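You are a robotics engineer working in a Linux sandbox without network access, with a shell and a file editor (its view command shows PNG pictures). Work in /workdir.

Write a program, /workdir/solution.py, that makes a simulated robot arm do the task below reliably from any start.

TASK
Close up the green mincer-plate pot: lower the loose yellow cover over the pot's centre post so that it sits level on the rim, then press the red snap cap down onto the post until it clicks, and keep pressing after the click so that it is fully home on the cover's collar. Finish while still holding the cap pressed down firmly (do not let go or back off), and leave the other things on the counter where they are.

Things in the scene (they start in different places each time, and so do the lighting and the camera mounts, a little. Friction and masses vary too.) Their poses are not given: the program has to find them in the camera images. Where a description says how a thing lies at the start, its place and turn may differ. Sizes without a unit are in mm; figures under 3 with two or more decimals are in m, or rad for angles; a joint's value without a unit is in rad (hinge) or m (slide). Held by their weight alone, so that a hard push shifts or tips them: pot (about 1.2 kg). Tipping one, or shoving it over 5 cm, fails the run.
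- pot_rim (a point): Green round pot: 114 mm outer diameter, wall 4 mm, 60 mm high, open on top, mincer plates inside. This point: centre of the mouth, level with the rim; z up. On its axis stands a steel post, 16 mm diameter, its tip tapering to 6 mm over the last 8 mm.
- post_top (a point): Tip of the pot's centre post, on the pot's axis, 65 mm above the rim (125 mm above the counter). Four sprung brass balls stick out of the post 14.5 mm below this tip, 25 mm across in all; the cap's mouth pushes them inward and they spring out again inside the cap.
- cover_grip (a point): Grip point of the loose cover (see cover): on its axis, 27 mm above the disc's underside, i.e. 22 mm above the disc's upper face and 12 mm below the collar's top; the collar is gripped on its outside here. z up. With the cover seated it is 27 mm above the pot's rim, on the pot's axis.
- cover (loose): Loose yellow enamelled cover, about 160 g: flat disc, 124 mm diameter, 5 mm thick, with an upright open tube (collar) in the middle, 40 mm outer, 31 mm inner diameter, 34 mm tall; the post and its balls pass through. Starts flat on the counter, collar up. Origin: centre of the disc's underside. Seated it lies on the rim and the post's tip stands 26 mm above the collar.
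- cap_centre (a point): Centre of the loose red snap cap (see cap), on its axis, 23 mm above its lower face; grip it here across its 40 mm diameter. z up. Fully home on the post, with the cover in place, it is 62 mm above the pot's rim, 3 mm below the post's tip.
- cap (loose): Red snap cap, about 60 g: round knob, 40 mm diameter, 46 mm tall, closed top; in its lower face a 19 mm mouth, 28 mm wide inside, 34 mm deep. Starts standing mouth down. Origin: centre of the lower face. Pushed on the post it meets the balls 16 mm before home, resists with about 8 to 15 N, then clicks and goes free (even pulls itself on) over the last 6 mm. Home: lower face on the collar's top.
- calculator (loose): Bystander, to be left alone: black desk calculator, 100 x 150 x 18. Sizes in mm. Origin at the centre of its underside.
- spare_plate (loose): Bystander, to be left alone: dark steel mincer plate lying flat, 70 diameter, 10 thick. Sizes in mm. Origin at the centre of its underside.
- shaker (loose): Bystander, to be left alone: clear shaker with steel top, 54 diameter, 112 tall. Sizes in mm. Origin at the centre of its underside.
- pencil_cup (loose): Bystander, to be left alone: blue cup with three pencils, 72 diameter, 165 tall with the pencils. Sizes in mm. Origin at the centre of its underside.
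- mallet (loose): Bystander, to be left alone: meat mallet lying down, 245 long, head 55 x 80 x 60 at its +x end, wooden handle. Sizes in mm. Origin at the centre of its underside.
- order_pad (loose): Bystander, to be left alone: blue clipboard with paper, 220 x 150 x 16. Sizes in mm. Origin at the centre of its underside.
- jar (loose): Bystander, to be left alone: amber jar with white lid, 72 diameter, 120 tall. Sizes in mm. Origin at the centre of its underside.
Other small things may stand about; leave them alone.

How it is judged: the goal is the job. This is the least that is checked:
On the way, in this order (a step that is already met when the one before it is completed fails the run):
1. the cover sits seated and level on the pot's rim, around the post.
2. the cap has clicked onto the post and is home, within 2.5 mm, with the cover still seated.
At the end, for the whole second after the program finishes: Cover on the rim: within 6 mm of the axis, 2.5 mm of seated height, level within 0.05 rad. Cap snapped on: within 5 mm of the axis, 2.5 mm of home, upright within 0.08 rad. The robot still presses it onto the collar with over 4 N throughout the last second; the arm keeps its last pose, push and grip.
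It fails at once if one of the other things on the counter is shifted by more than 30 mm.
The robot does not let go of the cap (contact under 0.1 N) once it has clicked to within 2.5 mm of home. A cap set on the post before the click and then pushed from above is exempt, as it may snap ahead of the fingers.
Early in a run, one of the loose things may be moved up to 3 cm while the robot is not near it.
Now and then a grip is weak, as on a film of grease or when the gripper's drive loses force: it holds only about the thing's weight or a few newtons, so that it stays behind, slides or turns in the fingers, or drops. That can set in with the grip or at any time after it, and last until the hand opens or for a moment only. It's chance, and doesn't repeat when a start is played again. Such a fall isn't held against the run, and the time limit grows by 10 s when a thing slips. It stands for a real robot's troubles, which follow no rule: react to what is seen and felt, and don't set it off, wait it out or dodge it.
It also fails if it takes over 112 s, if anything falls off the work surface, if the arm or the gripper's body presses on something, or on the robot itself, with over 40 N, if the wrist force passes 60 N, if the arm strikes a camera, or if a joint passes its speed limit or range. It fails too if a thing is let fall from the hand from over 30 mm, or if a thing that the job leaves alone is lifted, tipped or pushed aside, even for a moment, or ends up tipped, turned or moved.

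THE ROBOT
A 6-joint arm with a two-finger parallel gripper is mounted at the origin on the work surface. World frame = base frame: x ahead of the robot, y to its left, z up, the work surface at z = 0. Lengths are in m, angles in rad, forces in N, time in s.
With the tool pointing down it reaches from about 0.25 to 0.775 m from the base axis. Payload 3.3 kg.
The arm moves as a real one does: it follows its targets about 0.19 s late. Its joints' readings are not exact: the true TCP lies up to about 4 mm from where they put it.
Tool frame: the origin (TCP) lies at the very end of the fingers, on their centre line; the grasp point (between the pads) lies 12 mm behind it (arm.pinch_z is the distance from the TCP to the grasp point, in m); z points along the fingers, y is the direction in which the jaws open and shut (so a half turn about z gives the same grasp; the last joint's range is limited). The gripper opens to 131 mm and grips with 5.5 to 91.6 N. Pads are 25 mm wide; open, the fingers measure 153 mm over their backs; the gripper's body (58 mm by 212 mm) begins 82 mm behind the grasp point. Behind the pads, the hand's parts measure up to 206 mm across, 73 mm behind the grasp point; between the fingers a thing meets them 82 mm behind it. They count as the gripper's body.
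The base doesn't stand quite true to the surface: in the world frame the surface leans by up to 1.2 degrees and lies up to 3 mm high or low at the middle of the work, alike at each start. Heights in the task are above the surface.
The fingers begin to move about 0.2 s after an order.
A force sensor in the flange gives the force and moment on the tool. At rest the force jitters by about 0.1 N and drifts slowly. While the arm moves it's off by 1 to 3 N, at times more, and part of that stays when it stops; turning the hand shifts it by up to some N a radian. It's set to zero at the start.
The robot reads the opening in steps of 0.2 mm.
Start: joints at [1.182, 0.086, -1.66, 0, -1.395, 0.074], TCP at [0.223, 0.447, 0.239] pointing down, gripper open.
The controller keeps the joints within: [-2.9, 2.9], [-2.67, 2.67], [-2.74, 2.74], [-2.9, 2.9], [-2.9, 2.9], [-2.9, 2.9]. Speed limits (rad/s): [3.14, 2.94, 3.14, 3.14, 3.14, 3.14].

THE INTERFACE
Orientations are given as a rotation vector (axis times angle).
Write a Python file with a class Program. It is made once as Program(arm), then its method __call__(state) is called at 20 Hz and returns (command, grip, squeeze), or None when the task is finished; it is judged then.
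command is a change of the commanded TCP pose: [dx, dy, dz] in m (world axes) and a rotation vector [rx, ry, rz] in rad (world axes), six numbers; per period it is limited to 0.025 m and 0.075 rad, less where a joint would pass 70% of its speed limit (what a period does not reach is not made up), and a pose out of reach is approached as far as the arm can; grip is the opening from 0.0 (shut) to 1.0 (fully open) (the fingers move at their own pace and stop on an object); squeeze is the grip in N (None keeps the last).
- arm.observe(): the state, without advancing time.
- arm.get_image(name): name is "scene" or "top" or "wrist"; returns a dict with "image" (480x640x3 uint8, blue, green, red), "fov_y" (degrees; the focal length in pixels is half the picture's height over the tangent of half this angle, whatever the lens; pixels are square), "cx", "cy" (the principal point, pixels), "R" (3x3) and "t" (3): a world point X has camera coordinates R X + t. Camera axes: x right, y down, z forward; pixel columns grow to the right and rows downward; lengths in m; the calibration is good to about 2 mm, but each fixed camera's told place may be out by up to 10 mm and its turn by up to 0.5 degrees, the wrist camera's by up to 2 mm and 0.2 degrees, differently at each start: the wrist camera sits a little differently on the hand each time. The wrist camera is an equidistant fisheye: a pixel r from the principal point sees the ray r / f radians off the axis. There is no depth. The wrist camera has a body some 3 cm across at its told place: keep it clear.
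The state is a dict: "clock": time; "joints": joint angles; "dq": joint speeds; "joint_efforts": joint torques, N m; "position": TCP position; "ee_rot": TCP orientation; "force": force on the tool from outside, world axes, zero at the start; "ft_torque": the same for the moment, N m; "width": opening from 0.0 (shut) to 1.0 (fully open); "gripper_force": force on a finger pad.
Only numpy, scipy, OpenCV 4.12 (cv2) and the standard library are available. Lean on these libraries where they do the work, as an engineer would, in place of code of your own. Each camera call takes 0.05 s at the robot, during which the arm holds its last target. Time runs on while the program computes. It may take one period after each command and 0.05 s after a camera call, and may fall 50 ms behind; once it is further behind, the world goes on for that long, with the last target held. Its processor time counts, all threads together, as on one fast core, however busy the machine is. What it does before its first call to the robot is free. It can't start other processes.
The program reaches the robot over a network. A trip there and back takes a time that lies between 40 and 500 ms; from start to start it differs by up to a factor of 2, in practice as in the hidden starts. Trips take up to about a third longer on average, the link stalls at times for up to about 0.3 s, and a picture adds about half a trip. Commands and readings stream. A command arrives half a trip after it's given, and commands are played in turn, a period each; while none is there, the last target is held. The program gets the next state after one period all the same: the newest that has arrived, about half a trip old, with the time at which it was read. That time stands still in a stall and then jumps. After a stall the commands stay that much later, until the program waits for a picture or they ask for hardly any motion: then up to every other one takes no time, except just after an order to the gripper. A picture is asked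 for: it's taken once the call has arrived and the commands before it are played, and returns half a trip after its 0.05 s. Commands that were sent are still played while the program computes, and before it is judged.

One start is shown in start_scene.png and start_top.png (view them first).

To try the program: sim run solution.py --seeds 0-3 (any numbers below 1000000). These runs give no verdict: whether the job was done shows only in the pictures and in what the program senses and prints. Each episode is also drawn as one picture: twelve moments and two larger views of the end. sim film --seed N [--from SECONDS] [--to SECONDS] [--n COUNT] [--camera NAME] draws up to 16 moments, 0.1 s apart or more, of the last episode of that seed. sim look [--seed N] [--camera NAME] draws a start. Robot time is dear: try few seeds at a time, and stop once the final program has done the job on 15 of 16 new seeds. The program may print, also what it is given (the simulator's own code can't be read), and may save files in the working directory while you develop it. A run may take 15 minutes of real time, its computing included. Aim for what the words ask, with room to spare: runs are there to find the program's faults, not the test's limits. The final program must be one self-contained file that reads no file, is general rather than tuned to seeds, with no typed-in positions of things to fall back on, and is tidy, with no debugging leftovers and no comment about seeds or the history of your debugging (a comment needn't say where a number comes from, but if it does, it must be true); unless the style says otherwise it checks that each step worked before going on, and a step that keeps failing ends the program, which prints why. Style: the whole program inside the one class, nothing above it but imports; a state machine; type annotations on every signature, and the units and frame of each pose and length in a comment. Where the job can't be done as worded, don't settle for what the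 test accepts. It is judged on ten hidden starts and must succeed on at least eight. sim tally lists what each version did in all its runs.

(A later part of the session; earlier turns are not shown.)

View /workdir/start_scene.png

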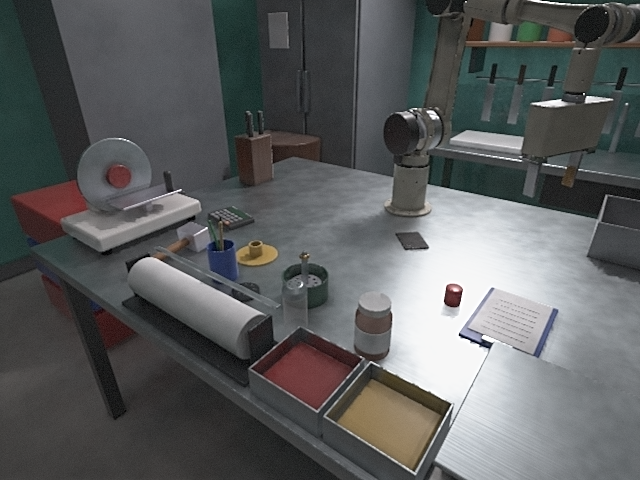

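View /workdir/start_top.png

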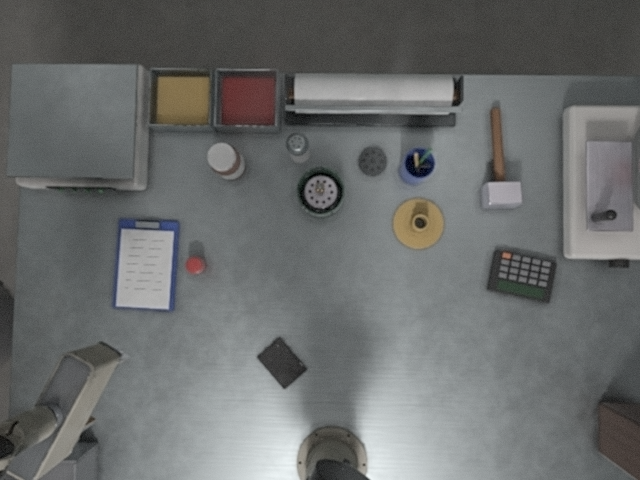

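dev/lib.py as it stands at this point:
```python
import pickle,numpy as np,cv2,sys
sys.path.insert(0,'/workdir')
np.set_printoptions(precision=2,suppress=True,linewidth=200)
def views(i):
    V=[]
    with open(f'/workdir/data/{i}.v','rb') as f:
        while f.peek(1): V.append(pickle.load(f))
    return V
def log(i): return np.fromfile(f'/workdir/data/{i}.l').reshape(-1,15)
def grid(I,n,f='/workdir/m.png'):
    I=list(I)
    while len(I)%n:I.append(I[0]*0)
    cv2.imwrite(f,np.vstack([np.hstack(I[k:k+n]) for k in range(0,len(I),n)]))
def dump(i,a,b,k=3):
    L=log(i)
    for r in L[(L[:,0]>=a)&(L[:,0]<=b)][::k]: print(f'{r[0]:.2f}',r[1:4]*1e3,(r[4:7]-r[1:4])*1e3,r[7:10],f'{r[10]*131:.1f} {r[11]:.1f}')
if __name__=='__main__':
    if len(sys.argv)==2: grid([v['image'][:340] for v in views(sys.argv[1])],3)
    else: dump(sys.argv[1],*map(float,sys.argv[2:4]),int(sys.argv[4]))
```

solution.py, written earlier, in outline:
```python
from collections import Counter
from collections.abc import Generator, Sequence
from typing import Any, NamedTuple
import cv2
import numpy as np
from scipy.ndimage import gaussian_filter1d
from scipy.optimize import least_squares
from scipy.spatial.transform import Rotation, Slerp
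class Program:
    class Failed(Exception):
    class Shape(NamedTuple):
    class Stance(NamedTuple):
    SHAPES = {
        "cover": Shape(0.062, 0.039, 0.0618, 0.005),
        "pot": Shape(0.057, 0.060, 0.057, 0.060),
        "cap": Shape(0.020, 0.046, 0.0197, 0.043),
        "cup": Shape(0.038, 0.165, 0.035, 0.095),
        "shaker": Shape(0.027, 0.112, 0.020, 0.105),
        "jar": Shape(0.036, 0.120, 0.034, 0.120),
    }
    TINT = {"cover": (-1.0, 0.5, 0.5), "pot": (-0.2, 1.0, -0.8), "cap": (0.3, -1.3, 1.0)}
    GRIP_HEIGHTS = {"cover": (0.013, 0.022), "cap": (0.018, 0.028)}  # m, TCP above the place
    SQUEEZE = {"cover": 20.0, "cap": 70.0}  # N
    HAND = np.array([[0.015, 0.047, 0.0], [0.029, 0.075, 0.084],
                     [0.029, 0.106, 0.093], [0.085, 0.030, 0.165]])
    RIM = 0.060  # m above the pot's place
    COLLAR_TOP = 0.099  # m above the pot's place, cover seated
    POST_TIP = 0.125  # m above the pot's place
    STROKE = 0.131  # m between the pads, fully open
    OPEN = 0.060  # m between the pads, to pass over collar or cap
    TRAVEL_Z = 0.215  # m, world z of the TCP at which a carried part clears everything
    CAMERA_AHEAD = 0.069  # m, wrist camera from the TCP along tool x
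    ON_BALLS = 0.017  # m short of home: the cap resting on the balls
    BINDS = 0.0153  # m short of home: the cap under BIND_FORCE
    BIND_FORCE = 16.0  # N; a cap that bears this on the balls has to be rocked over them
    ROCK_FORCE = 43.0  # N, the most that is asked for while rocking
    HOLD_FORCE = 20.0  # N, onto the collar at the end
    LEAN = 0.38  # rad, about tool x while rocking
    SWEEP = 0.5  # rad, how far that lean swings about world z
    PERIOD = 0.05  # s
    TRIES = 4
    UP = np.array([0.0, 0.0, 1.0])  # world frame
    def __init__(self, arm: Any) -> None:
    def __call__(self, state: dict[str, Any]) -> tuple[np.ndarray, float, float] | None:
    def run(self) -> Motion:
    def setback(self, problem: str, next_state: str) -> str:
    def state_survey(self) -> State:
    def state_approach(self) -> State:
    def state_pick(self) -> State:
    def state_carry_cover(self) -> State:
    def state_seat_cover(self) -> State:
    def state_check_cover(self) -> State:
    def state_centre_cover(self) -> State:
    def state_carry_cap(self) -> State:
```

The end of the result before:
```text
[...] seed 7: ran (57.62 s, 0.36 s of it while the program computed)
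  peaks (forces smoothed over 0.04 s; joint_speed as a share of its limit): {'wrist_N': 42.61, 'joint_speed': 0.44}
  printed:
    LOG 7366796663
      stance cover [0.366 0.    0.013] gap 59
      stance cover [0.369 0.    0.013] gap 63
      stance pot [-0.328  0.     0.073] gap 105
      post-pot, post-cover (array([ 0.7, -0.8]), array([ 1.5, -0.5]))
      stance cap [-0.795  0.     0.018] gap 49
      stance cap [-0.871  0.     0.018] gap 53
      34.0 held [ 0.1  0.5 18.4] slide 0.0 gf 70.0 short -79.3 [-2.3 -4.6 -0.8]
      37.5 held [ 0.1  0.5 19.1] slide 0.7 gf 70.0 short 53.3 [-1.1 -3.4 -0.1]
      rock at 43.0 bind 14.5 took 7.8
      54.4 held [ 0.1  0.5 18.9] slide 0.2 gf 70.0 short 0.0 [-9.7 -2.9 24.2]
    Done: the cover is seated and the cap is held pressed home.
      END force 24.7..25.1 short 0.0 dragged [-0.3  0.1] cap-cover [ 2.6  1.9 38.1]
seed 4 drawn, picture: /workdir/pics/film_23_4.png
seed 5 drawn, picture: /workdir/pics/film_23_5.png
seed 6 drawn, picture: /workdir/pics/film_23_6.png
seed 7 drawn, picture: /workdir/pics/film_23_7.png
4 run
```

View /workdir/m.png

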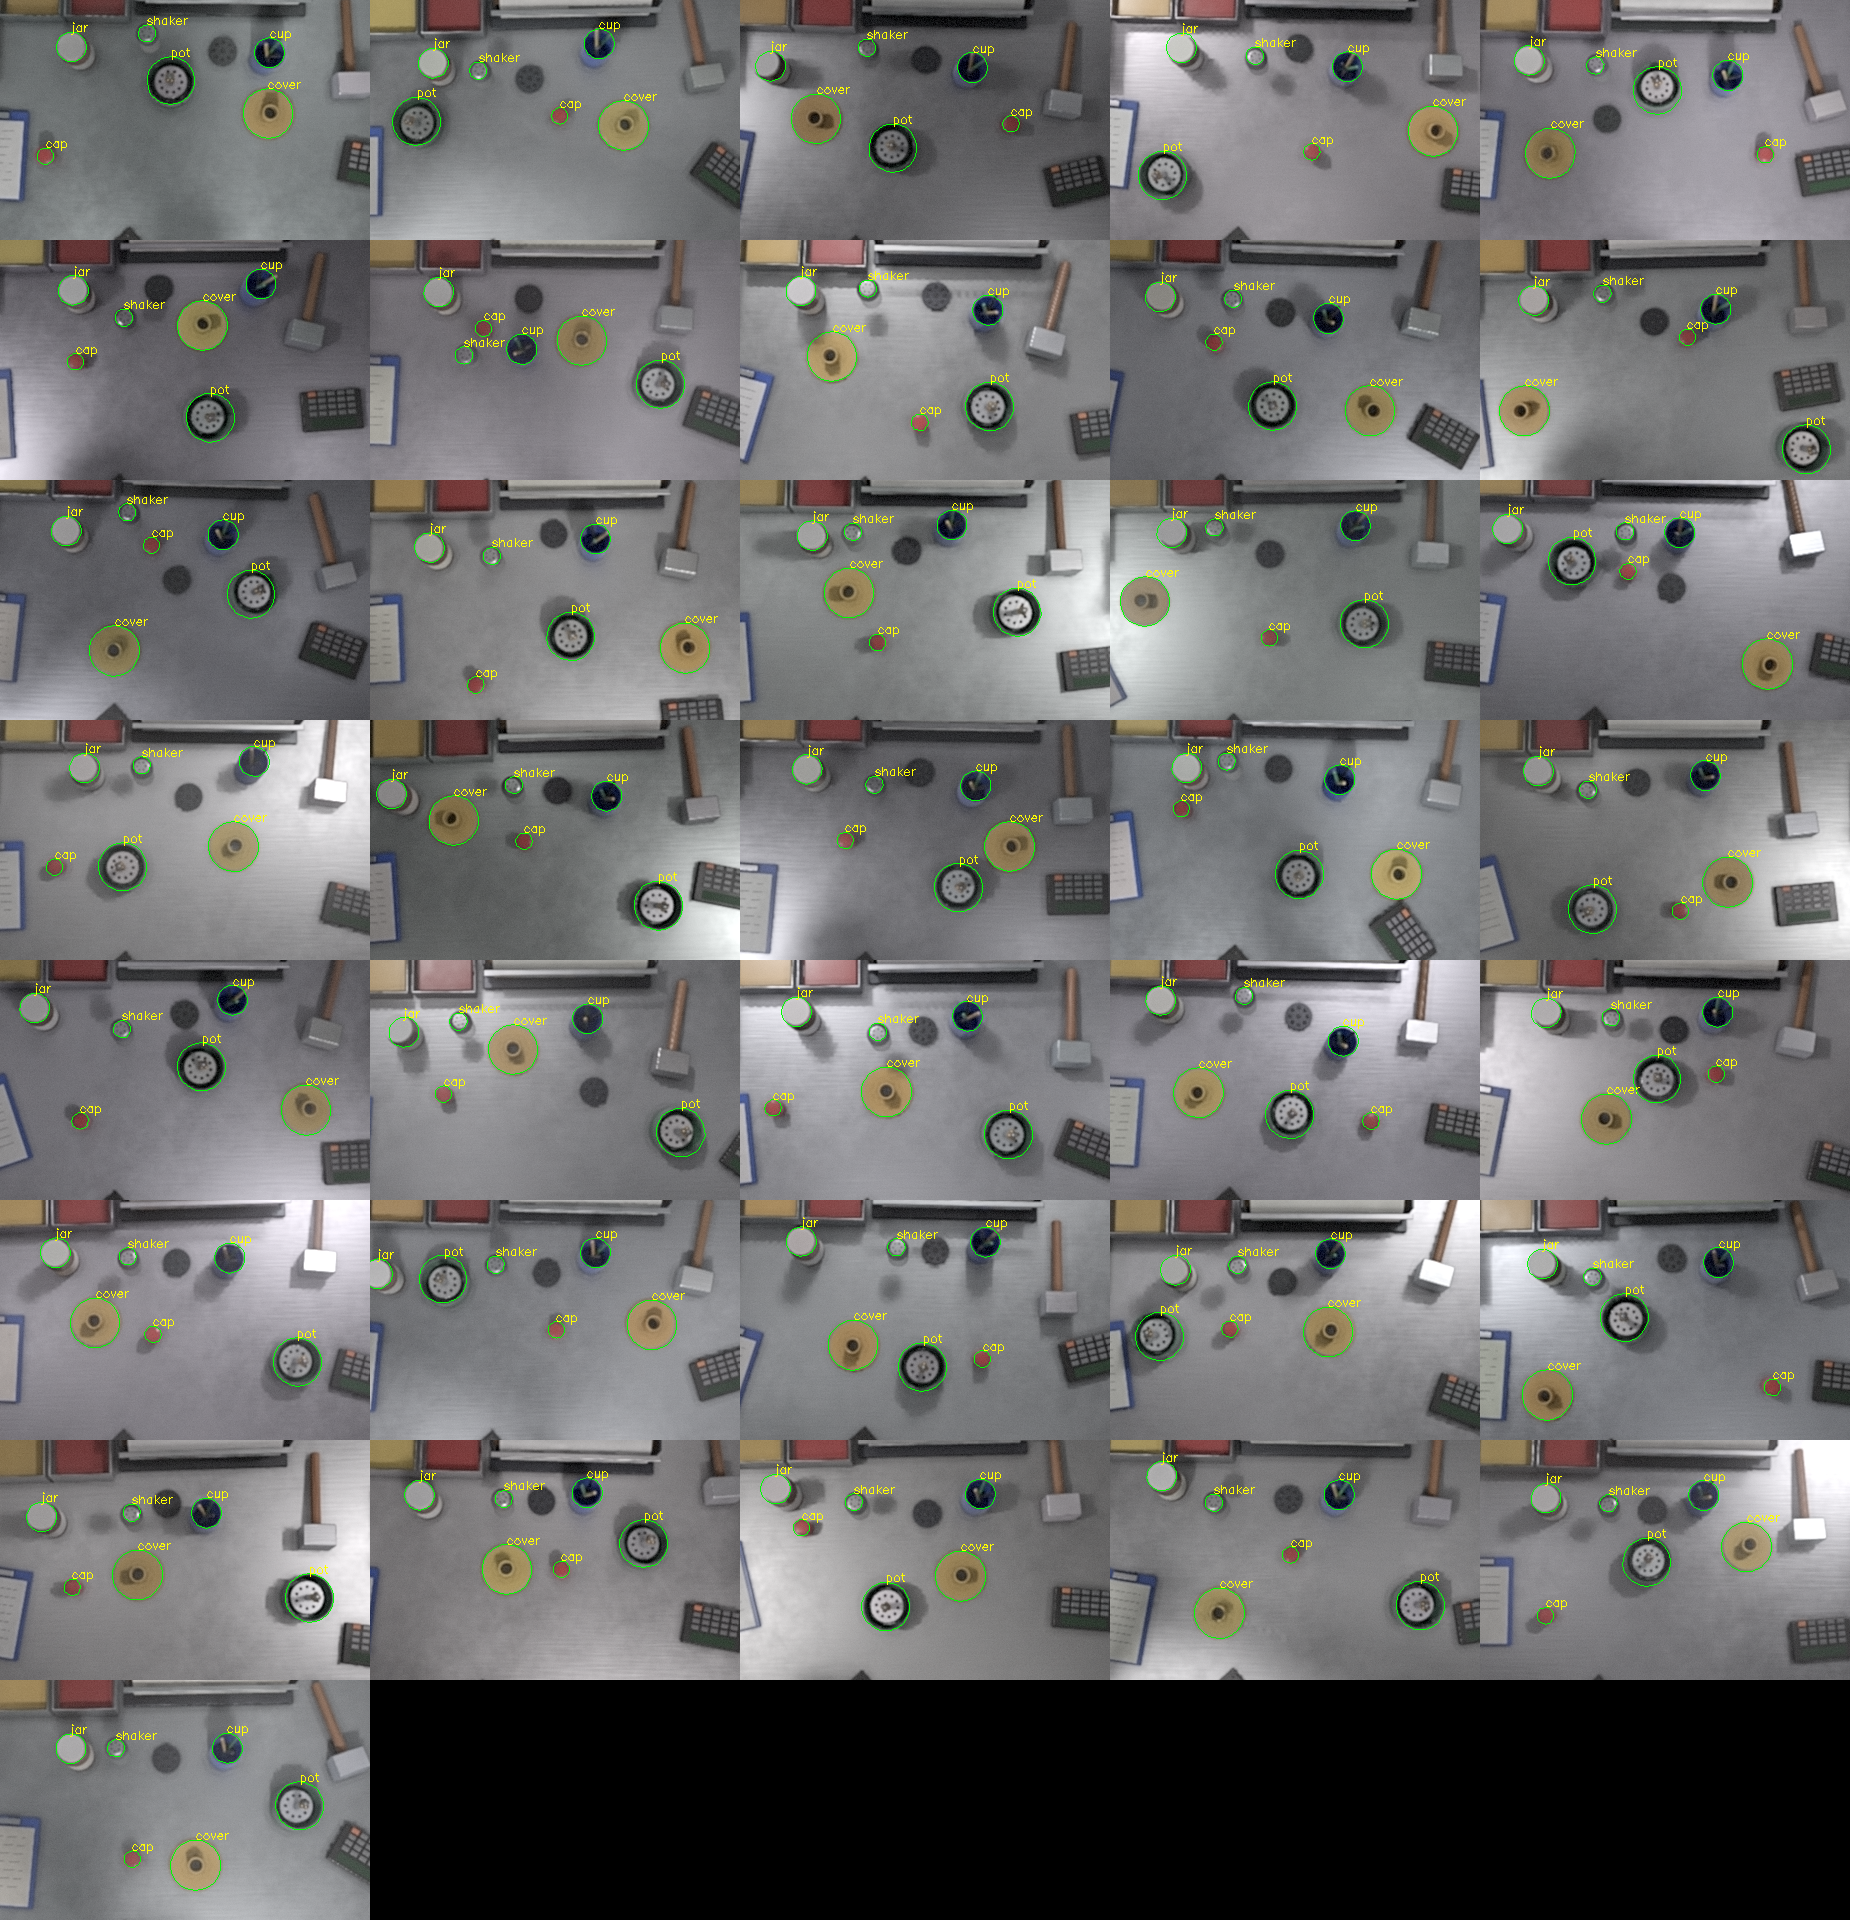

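```bash
cd /workdir; python3 dev/lib.py 7366909572 5 7 2; echo; python3 dev/lib.py 7366895066 34 48 8;echo;  python3 dev/lib.py 7366796663 50.3 55 3; python3 - <<'E'
import sys;sys.path.insert(0,'dev')
from lib import *
from solution import *
P=Program.__new__(Program)
V=views(7366909572)
I=[v['image'][:340].copy() for v in V]
for v in V:
    v['image']=v['image'].astype(np.float32);print(v['places'],v['reading']['position'])
p=V[2]['places']['cover'];print(P.fit(V[1:2],'cover',p)*1e3,P.fit(V[2:3],'cover',p),P.fit(V[1:3],'cover',p))
I+=[views(i)[-1]['image'][:340] for i in(7366895066,7366911523,7366796663)]
I+=[views(7366895066)[9]['image'][:340]]+[views(7366911523)[k]['image'][:340] for k in (7,9)]
grid(I,3)
E
```

View /workdir/m.png

```text
5.00 [501.72 275.65 101.64] [ 0.26 -0.12 -2.57] [-0.05  3.07 -0.49] 60.0 0.0
5.10 [502.28 276.01 100.89] [-0.3  -0.48 -1.81] [-0.01  3.45 -0.27] 60.0 0.0
5.20 [502.47 276.13 100.67] [-0.49 -0.6  -1.6 ] [-0.07  3.02 -0.11] 60.0 0.0
5.29 [502.39 276.09 100.43] [-0.41 -0.55 -1.36] [-0.02  2.89  0.5 ] 60.0 0.0
5.37 [502.33 275.94 100.09] [-0.35 -0.41 -1.02] [-0.28  3.12 -0.06] 60.0 0.0
5.79 [502.27 275.51  99.55] [-0.29  0.02 -2.1 ] [-0.17  3.18  0.09] 60.0 0.0
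5.90 [502.25 275.49  99.53] [-0.28  0.04 -6.8 ] [0.02 3.1  0.18] 60.0 0.0
5.99 [502.24 275.49  99.51] [ -0.26   0.05 -14.27] [-0.09  3.13  0.12] 60.0 0.0
6.09 [502.36 275.57  99.03] [ -0.39  -0.03 -23.47] [0.33 3.15 0.04] 60.0 0.0
6.18 [502.49 275.65  97.18] [ -0.52  -0.11 -32.79] [0.11 2.45 0.5 ] 60.0 0.0
6.26 [502.49 275.65  94.28] [ -0.52  -0.11 -41.73] [-0.09  2.63  1.58] 60.0 0.0
6.40 [502.46 275.64  84.76] [ -0.49  -0.1  -43.82] [0.48 1.88 0.84] 60.0 0.0
6.50 [502.34 275.55  75.24] [ -0.37  -0.01 -44.83] [-0.2   2.9   0.49] 60.0 0.0
6.60 [502.24 275.49  64.32] [ -0.27   0.06 -42.58] [0.29 2.8  0.55] 60.0 0.0
6.70 [502.15 275.43  52.84] [ -0.18   0.12 -37.27] [ 0.6   1.66 -0.5 ] 60.0 0.0

34.10 [568.17 232.46  18.67] [-0.27  0.6  -3.98] [ 2.62  0.68 -0.06] 60.0 0.0
34.44 [568.19 233.39  15.6 ] [-0.29 -0.34 -0.91] [ 2.53 -0.58  0.14] 60.0 0.0
34.89 [567.99 233.34  15.15] [-0.1  -0.28 -0.46] [ 2.48 -0.46  0.59] 60.0 0.0
35.27 [567.98 233.32  15.12] [-0.08 -0.27 -0.43] [ 2.69 -0.54  0.6 ] 39.4 70.0
35.69 [567.97 233.32  15.11] [-0.07 -0.27 17.57] [ 2.46 -0.32  0.  ] 39.0 2.5
36.08 [565.64 232.19  25.52] [2.25 0.86 7.17] [ 3.3   0.6  -1.15] 39.0 2.5
36.88 [567.97 233.32  33.12] [-0.08 -0.27 -0.43] [ 2.54 -0.52 -0.74] 39.0 2.5
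37.19 [567.99 233.33  33.14] [-0.09 -0.28 -1.25] [ 2.6  -0.47 -0.82] 39.0 2.5
37.68 [567.98 233.33  33.14] [-0.09 -0.27 -1.8 ] [ 2.56 -0.46 -0.61] 39.0 2.5
38.07 [567.97 233.33  33.13] [-0.08 -0.27 -1.8 ] [ 2.66 -0.78 -0.84] 39.0 2.5
38.48 [568.46 233.41  33.17] [-0.57 -0.36 -1.84] [ 2.9  -1.02 -0.89] 39.0 2.5
38.86 [568.46 233.4   32.35] [-0.56 -0.35 -1.73] [ 2.53 -1.21 -1.07] 39.0 2.5
39.29 [568.58 233.47  31.67] [-0.69 -0.42 -1.8 ] [ 2.84 -0.79 -0.78] 39.0 2.5
39.68 [568.24 233.32  30.65] [-0.35 -0.26 -1.74] [ 2.16 -0.41 -0.44] 39.0 2.5
40.08 [568.08 233.23  29.64] [-0.19 -0.17 -1.8 ] [ 2.15 -0.67 -0.21] 39.0 2.5
40.50 [568.05 233.21  28.42] [-0.15 -0.15 -1.8 ] [ 2.58 -0.88  0.38] 39.0 2.5
40.90 [568.02 233.21  27.21] [-0.13 -0.16 -1.8 ] [ 2.1  -0.44  0.74] 39.0 2.5
41.30 [568.04 233.21  26.11] [-0.14 -0.15 -1.8 ] [ 3.03 -0.54  0.48] 39.0 2.5
41.68 [568.03 233.2   24.9 ] [-0.13 -0.15 -1.8 ] [ 3.1  -0.33 -0.13] 39.0 2.5
42.10 [568.03 233.2   23.62] [-0.14 -0.15 -1.8 ] [ 2.45 -0.3   0.17] 39.0 2.5
42.49 [568.03 233.19  22.46] [-0.13 -0.14 -1.77] [ 1.95 -0.81 -0.48] 39.0 2.5
42.90 [568.05 233.2   21.3 ] [-0.15 -0.15 -1.77] [ 1.97 -0.63 -0.53] 39.0 2.5
43.27 [568.04 233.21  20.22] [-0.15 -0.16 -1.8 ] [ 2.31 -0.76 -0.5 ] 39.0 2.5
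43.67 [568.04 233.2   19.05] [-0.15 -0.15 -1.8 ] [ 2.58 -0.6  -0.74] 39.0 2.5
44.10 [568.03 233.21  17.86] [-0.14 -0.15 -1.8 ] [ 2.21 -0.78 -0.63] 39.0 2.5
44.50 [568.09 233.22  16.76] [-0.2  -0.17 -1.8 ] [ 2.44 -1.38  0.67] 39.0 2.5
44.89 [568.04 233.22  15.64] [-0.15 -0.16 -0.09] [ 2.53 -1.25  0.45] 39.0 2.5
45.28 [568.01 233.19  15.28] [-0.12 -0.14  0.27] [ 2.42 -0.75  0.11] 53.0 0.0
45.69 [568.   233.19  15.28] [-0.11 -0.13 63.57] [ 2.29 -0.73 -0.05] 60.0 0.0
46.08 [566.52 232.63  57.32] [  1.38   0.42 131.06] [3.02 1.12 0.71] 60.0 0.0
46.50 [568.19 233.45 168.82] [-9.71 -4.59 46.18] [ 2.58 -0.4   0.5 ] 60.0 0.0
46.89 [565.36 232.08 214.53] [-43.16 -19.4    0.47] [ 4.42  0.62 -0.15] 60.0 0.0
47.27 [525.85 214.38 217.04] [-3.65 -1.7  -2.04] [ 1.69  0.2  -0.29] 60.0 0.0
47.65 [522.42 212.99 215.05] [-0.22 -0.31 -0.05] [2.92 0.26 0.71] 60.0 0.0

50.30 [ 470.46 -162.11  127.07] [-2.77 -1.51 -3.19] [-4.18 -1.45 39.4 ] 38.8 70.1
50.48 [ 470.09 -161.76  126.71] [-2.98 -1.82 -2.84] [-3.61 -2.9  42.49] 38.8 70.1
50.64 [ 469.98 -161.37  126.25] [-3.46 -2.1  -2.47] [-3.77 -3.47 36.12] 38.8 70.1
50.79 [ 468.85 -160.85  122.15] [-2.74 -2.51  1.29] [ 2.13 -0.6   9.32] 38.8 70.0
50.94 [ 467.89 -160.93  121.3 ] [-1.71 -2.17  1.7 ] [ 1.02 -2.88  4.51] 38.8 70.0
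51.08 [ 467.16 -161.19  121.11] [-0.83 -1.39  1.35] [ 1.14 -2.19  1.69] 38.8 70.0
51.23 [ 466.32 -161.78  121.18] [ 0.22 -0.03  0.45] [ 0.09 -3.16 -7.24] 38.8 70.0
51.38 [ 464.93 -162.17  121.09] [ 1.86  1.31 -0.46] [ 0.07 -3.8  -7.86] 38.8 70.0
51.54 [ 465.17 -163.02  121.15] [ 1.89  3.19 -1.67] [ -0.65  -3.03 -11.1 ] 38.8 70.0
51.67 [ 465.31 -163.61  121.31] [ 2.04  4.8  -3.12] [ -0.34  -4.28 -13.93] 38.8 70.0
51.83 [ 465.71 -162.05  121.22] [ 1.89  4.17 -4.43] [ -0.36  -3.77 -13.68] 38.8 70.0
51.98 [ 466.05 -160.62  120.48] [ 1.76  3.47 -4.7 ] [ -0.7   -4.09 -13.69] 38.8 70.0
52.13 [ 466.37 -159.64  119.72] [ 1.57  2.95 -4.08] [ -1.96  -4.74 -10.29] 38.8 70.0
52.28 [ 466.86 -158.75  119.06] [ 1.12  2.23 -3.57] [-2.77 -4.97 -5.63] 38.8 70.0
52.44 [ 467.46 -158.    118.23] [ 0.51  1.47 -3.19] [-2.35 -7.15 -3.04] 38.8 70.0
52.59 [ 467.9  -157.32  117.58] [ 0.07  0.79 -2.99] [-2.95 -5.69 -1.38] 38.8 70.0
52.74 [ 468.23 -156.78  116.98] [-0.25  0.24 -2.84] [-2.49 -5.63 -0.89] 38.8 70.0
52.88 [ 468.3  -156.5   116.46] [-0.33 -0.04 -2.77] [-2.56 -6.17 -0.42] 38.8 70.0
53.03 [ 468.3  -156.46  116.16] [-0.32 -0.08 -2.89] [-3.24 -5.62  2.97] 38.8 70.0
53.17 [ 468.32 -156.47  116.13] [-0.36 -0.07 -3.18] [-4.52 -4.8   6.86] 38.8 70.0
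53.34 [ 468.35 -156.48  116.1 ] [-0.41 -0.06 -3.38] [-6.02 -4.11 10.53] 38.8 70.0
53.50 [ 468.36 -156.5   116.08] [-0.46 -0.04 -3.5 ] [-7.18 -3.36 14.13] 38.8 70.0
53.64 [ 468.5  -156.58  116.04] [-0.66  0.04 -3.53] [-8.24 -3.32 17.91] 38.8 70.0
53.79 [ 468.51 -156.58  116.02] [-0.73  0.04 -3.51] [-9.37 -2.99 20.64] 38.8 70.0
53.94 [ 468.52 -156.59  116.  ] [-0.82  0.05 -3.45] [-9.63 -2.87 22.63] 38.8 70.0
54.43 [ 468.51 -156.59  116.  ] [-0.84  0.05 -3.42] [-9.7  -2.8  24.49] 38.8 70.0
54.57 [ 468.51 -156.58  116.  ] [-0.83  0.04 -3.41] [-9.84 -2.76 24.53] 38.8 70.0
54.71 [ 468.51 -156.59  116.  ] [-0.84  0.05 -3.42] [-9.68 -2.79 24.42] 38.8 70.0
54.82 [ 468.51 -156.59  116.  ] [-0.83  0.05 -3.42] [-9.69 -2.86 24.27] 38.8 70.0
{} [0.22 0.45 0.24]
{'cover': array([0.5 , 0.28, 0.  ]), 'pot': array([0.65, 0.01, 0.  ]), 'cap': array([ 0.5 , -0.25,  0.  ]), 'cup': array([ 0.68, -0.16,  0.  ]), 'shaker': array([0.7 , 0.16, 0.  ]), 'jar': array([0.71, 0.31, 0.  ])} [0.46 0.25 0.22]
{'cover': array([ 0.5 ,  0.28, -0.  ]), 'pot': array([0.65, 0.01, 0.  ]), 'cap': array([ 0.5 , -0.25,  0.  ]), 'cup': array([ 0.68, -0.16,  0.  ]), 'shaker': array([0.7 , 0.16, 0.  ]), 'jar': array([0.71, 0.31, 0.  ])} [0.5  0.28 0.1 ]
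[501.97 275.54  -0.97] [0.49 0.29 0.  ] [ 0.5   0.28 -0.  ]
```

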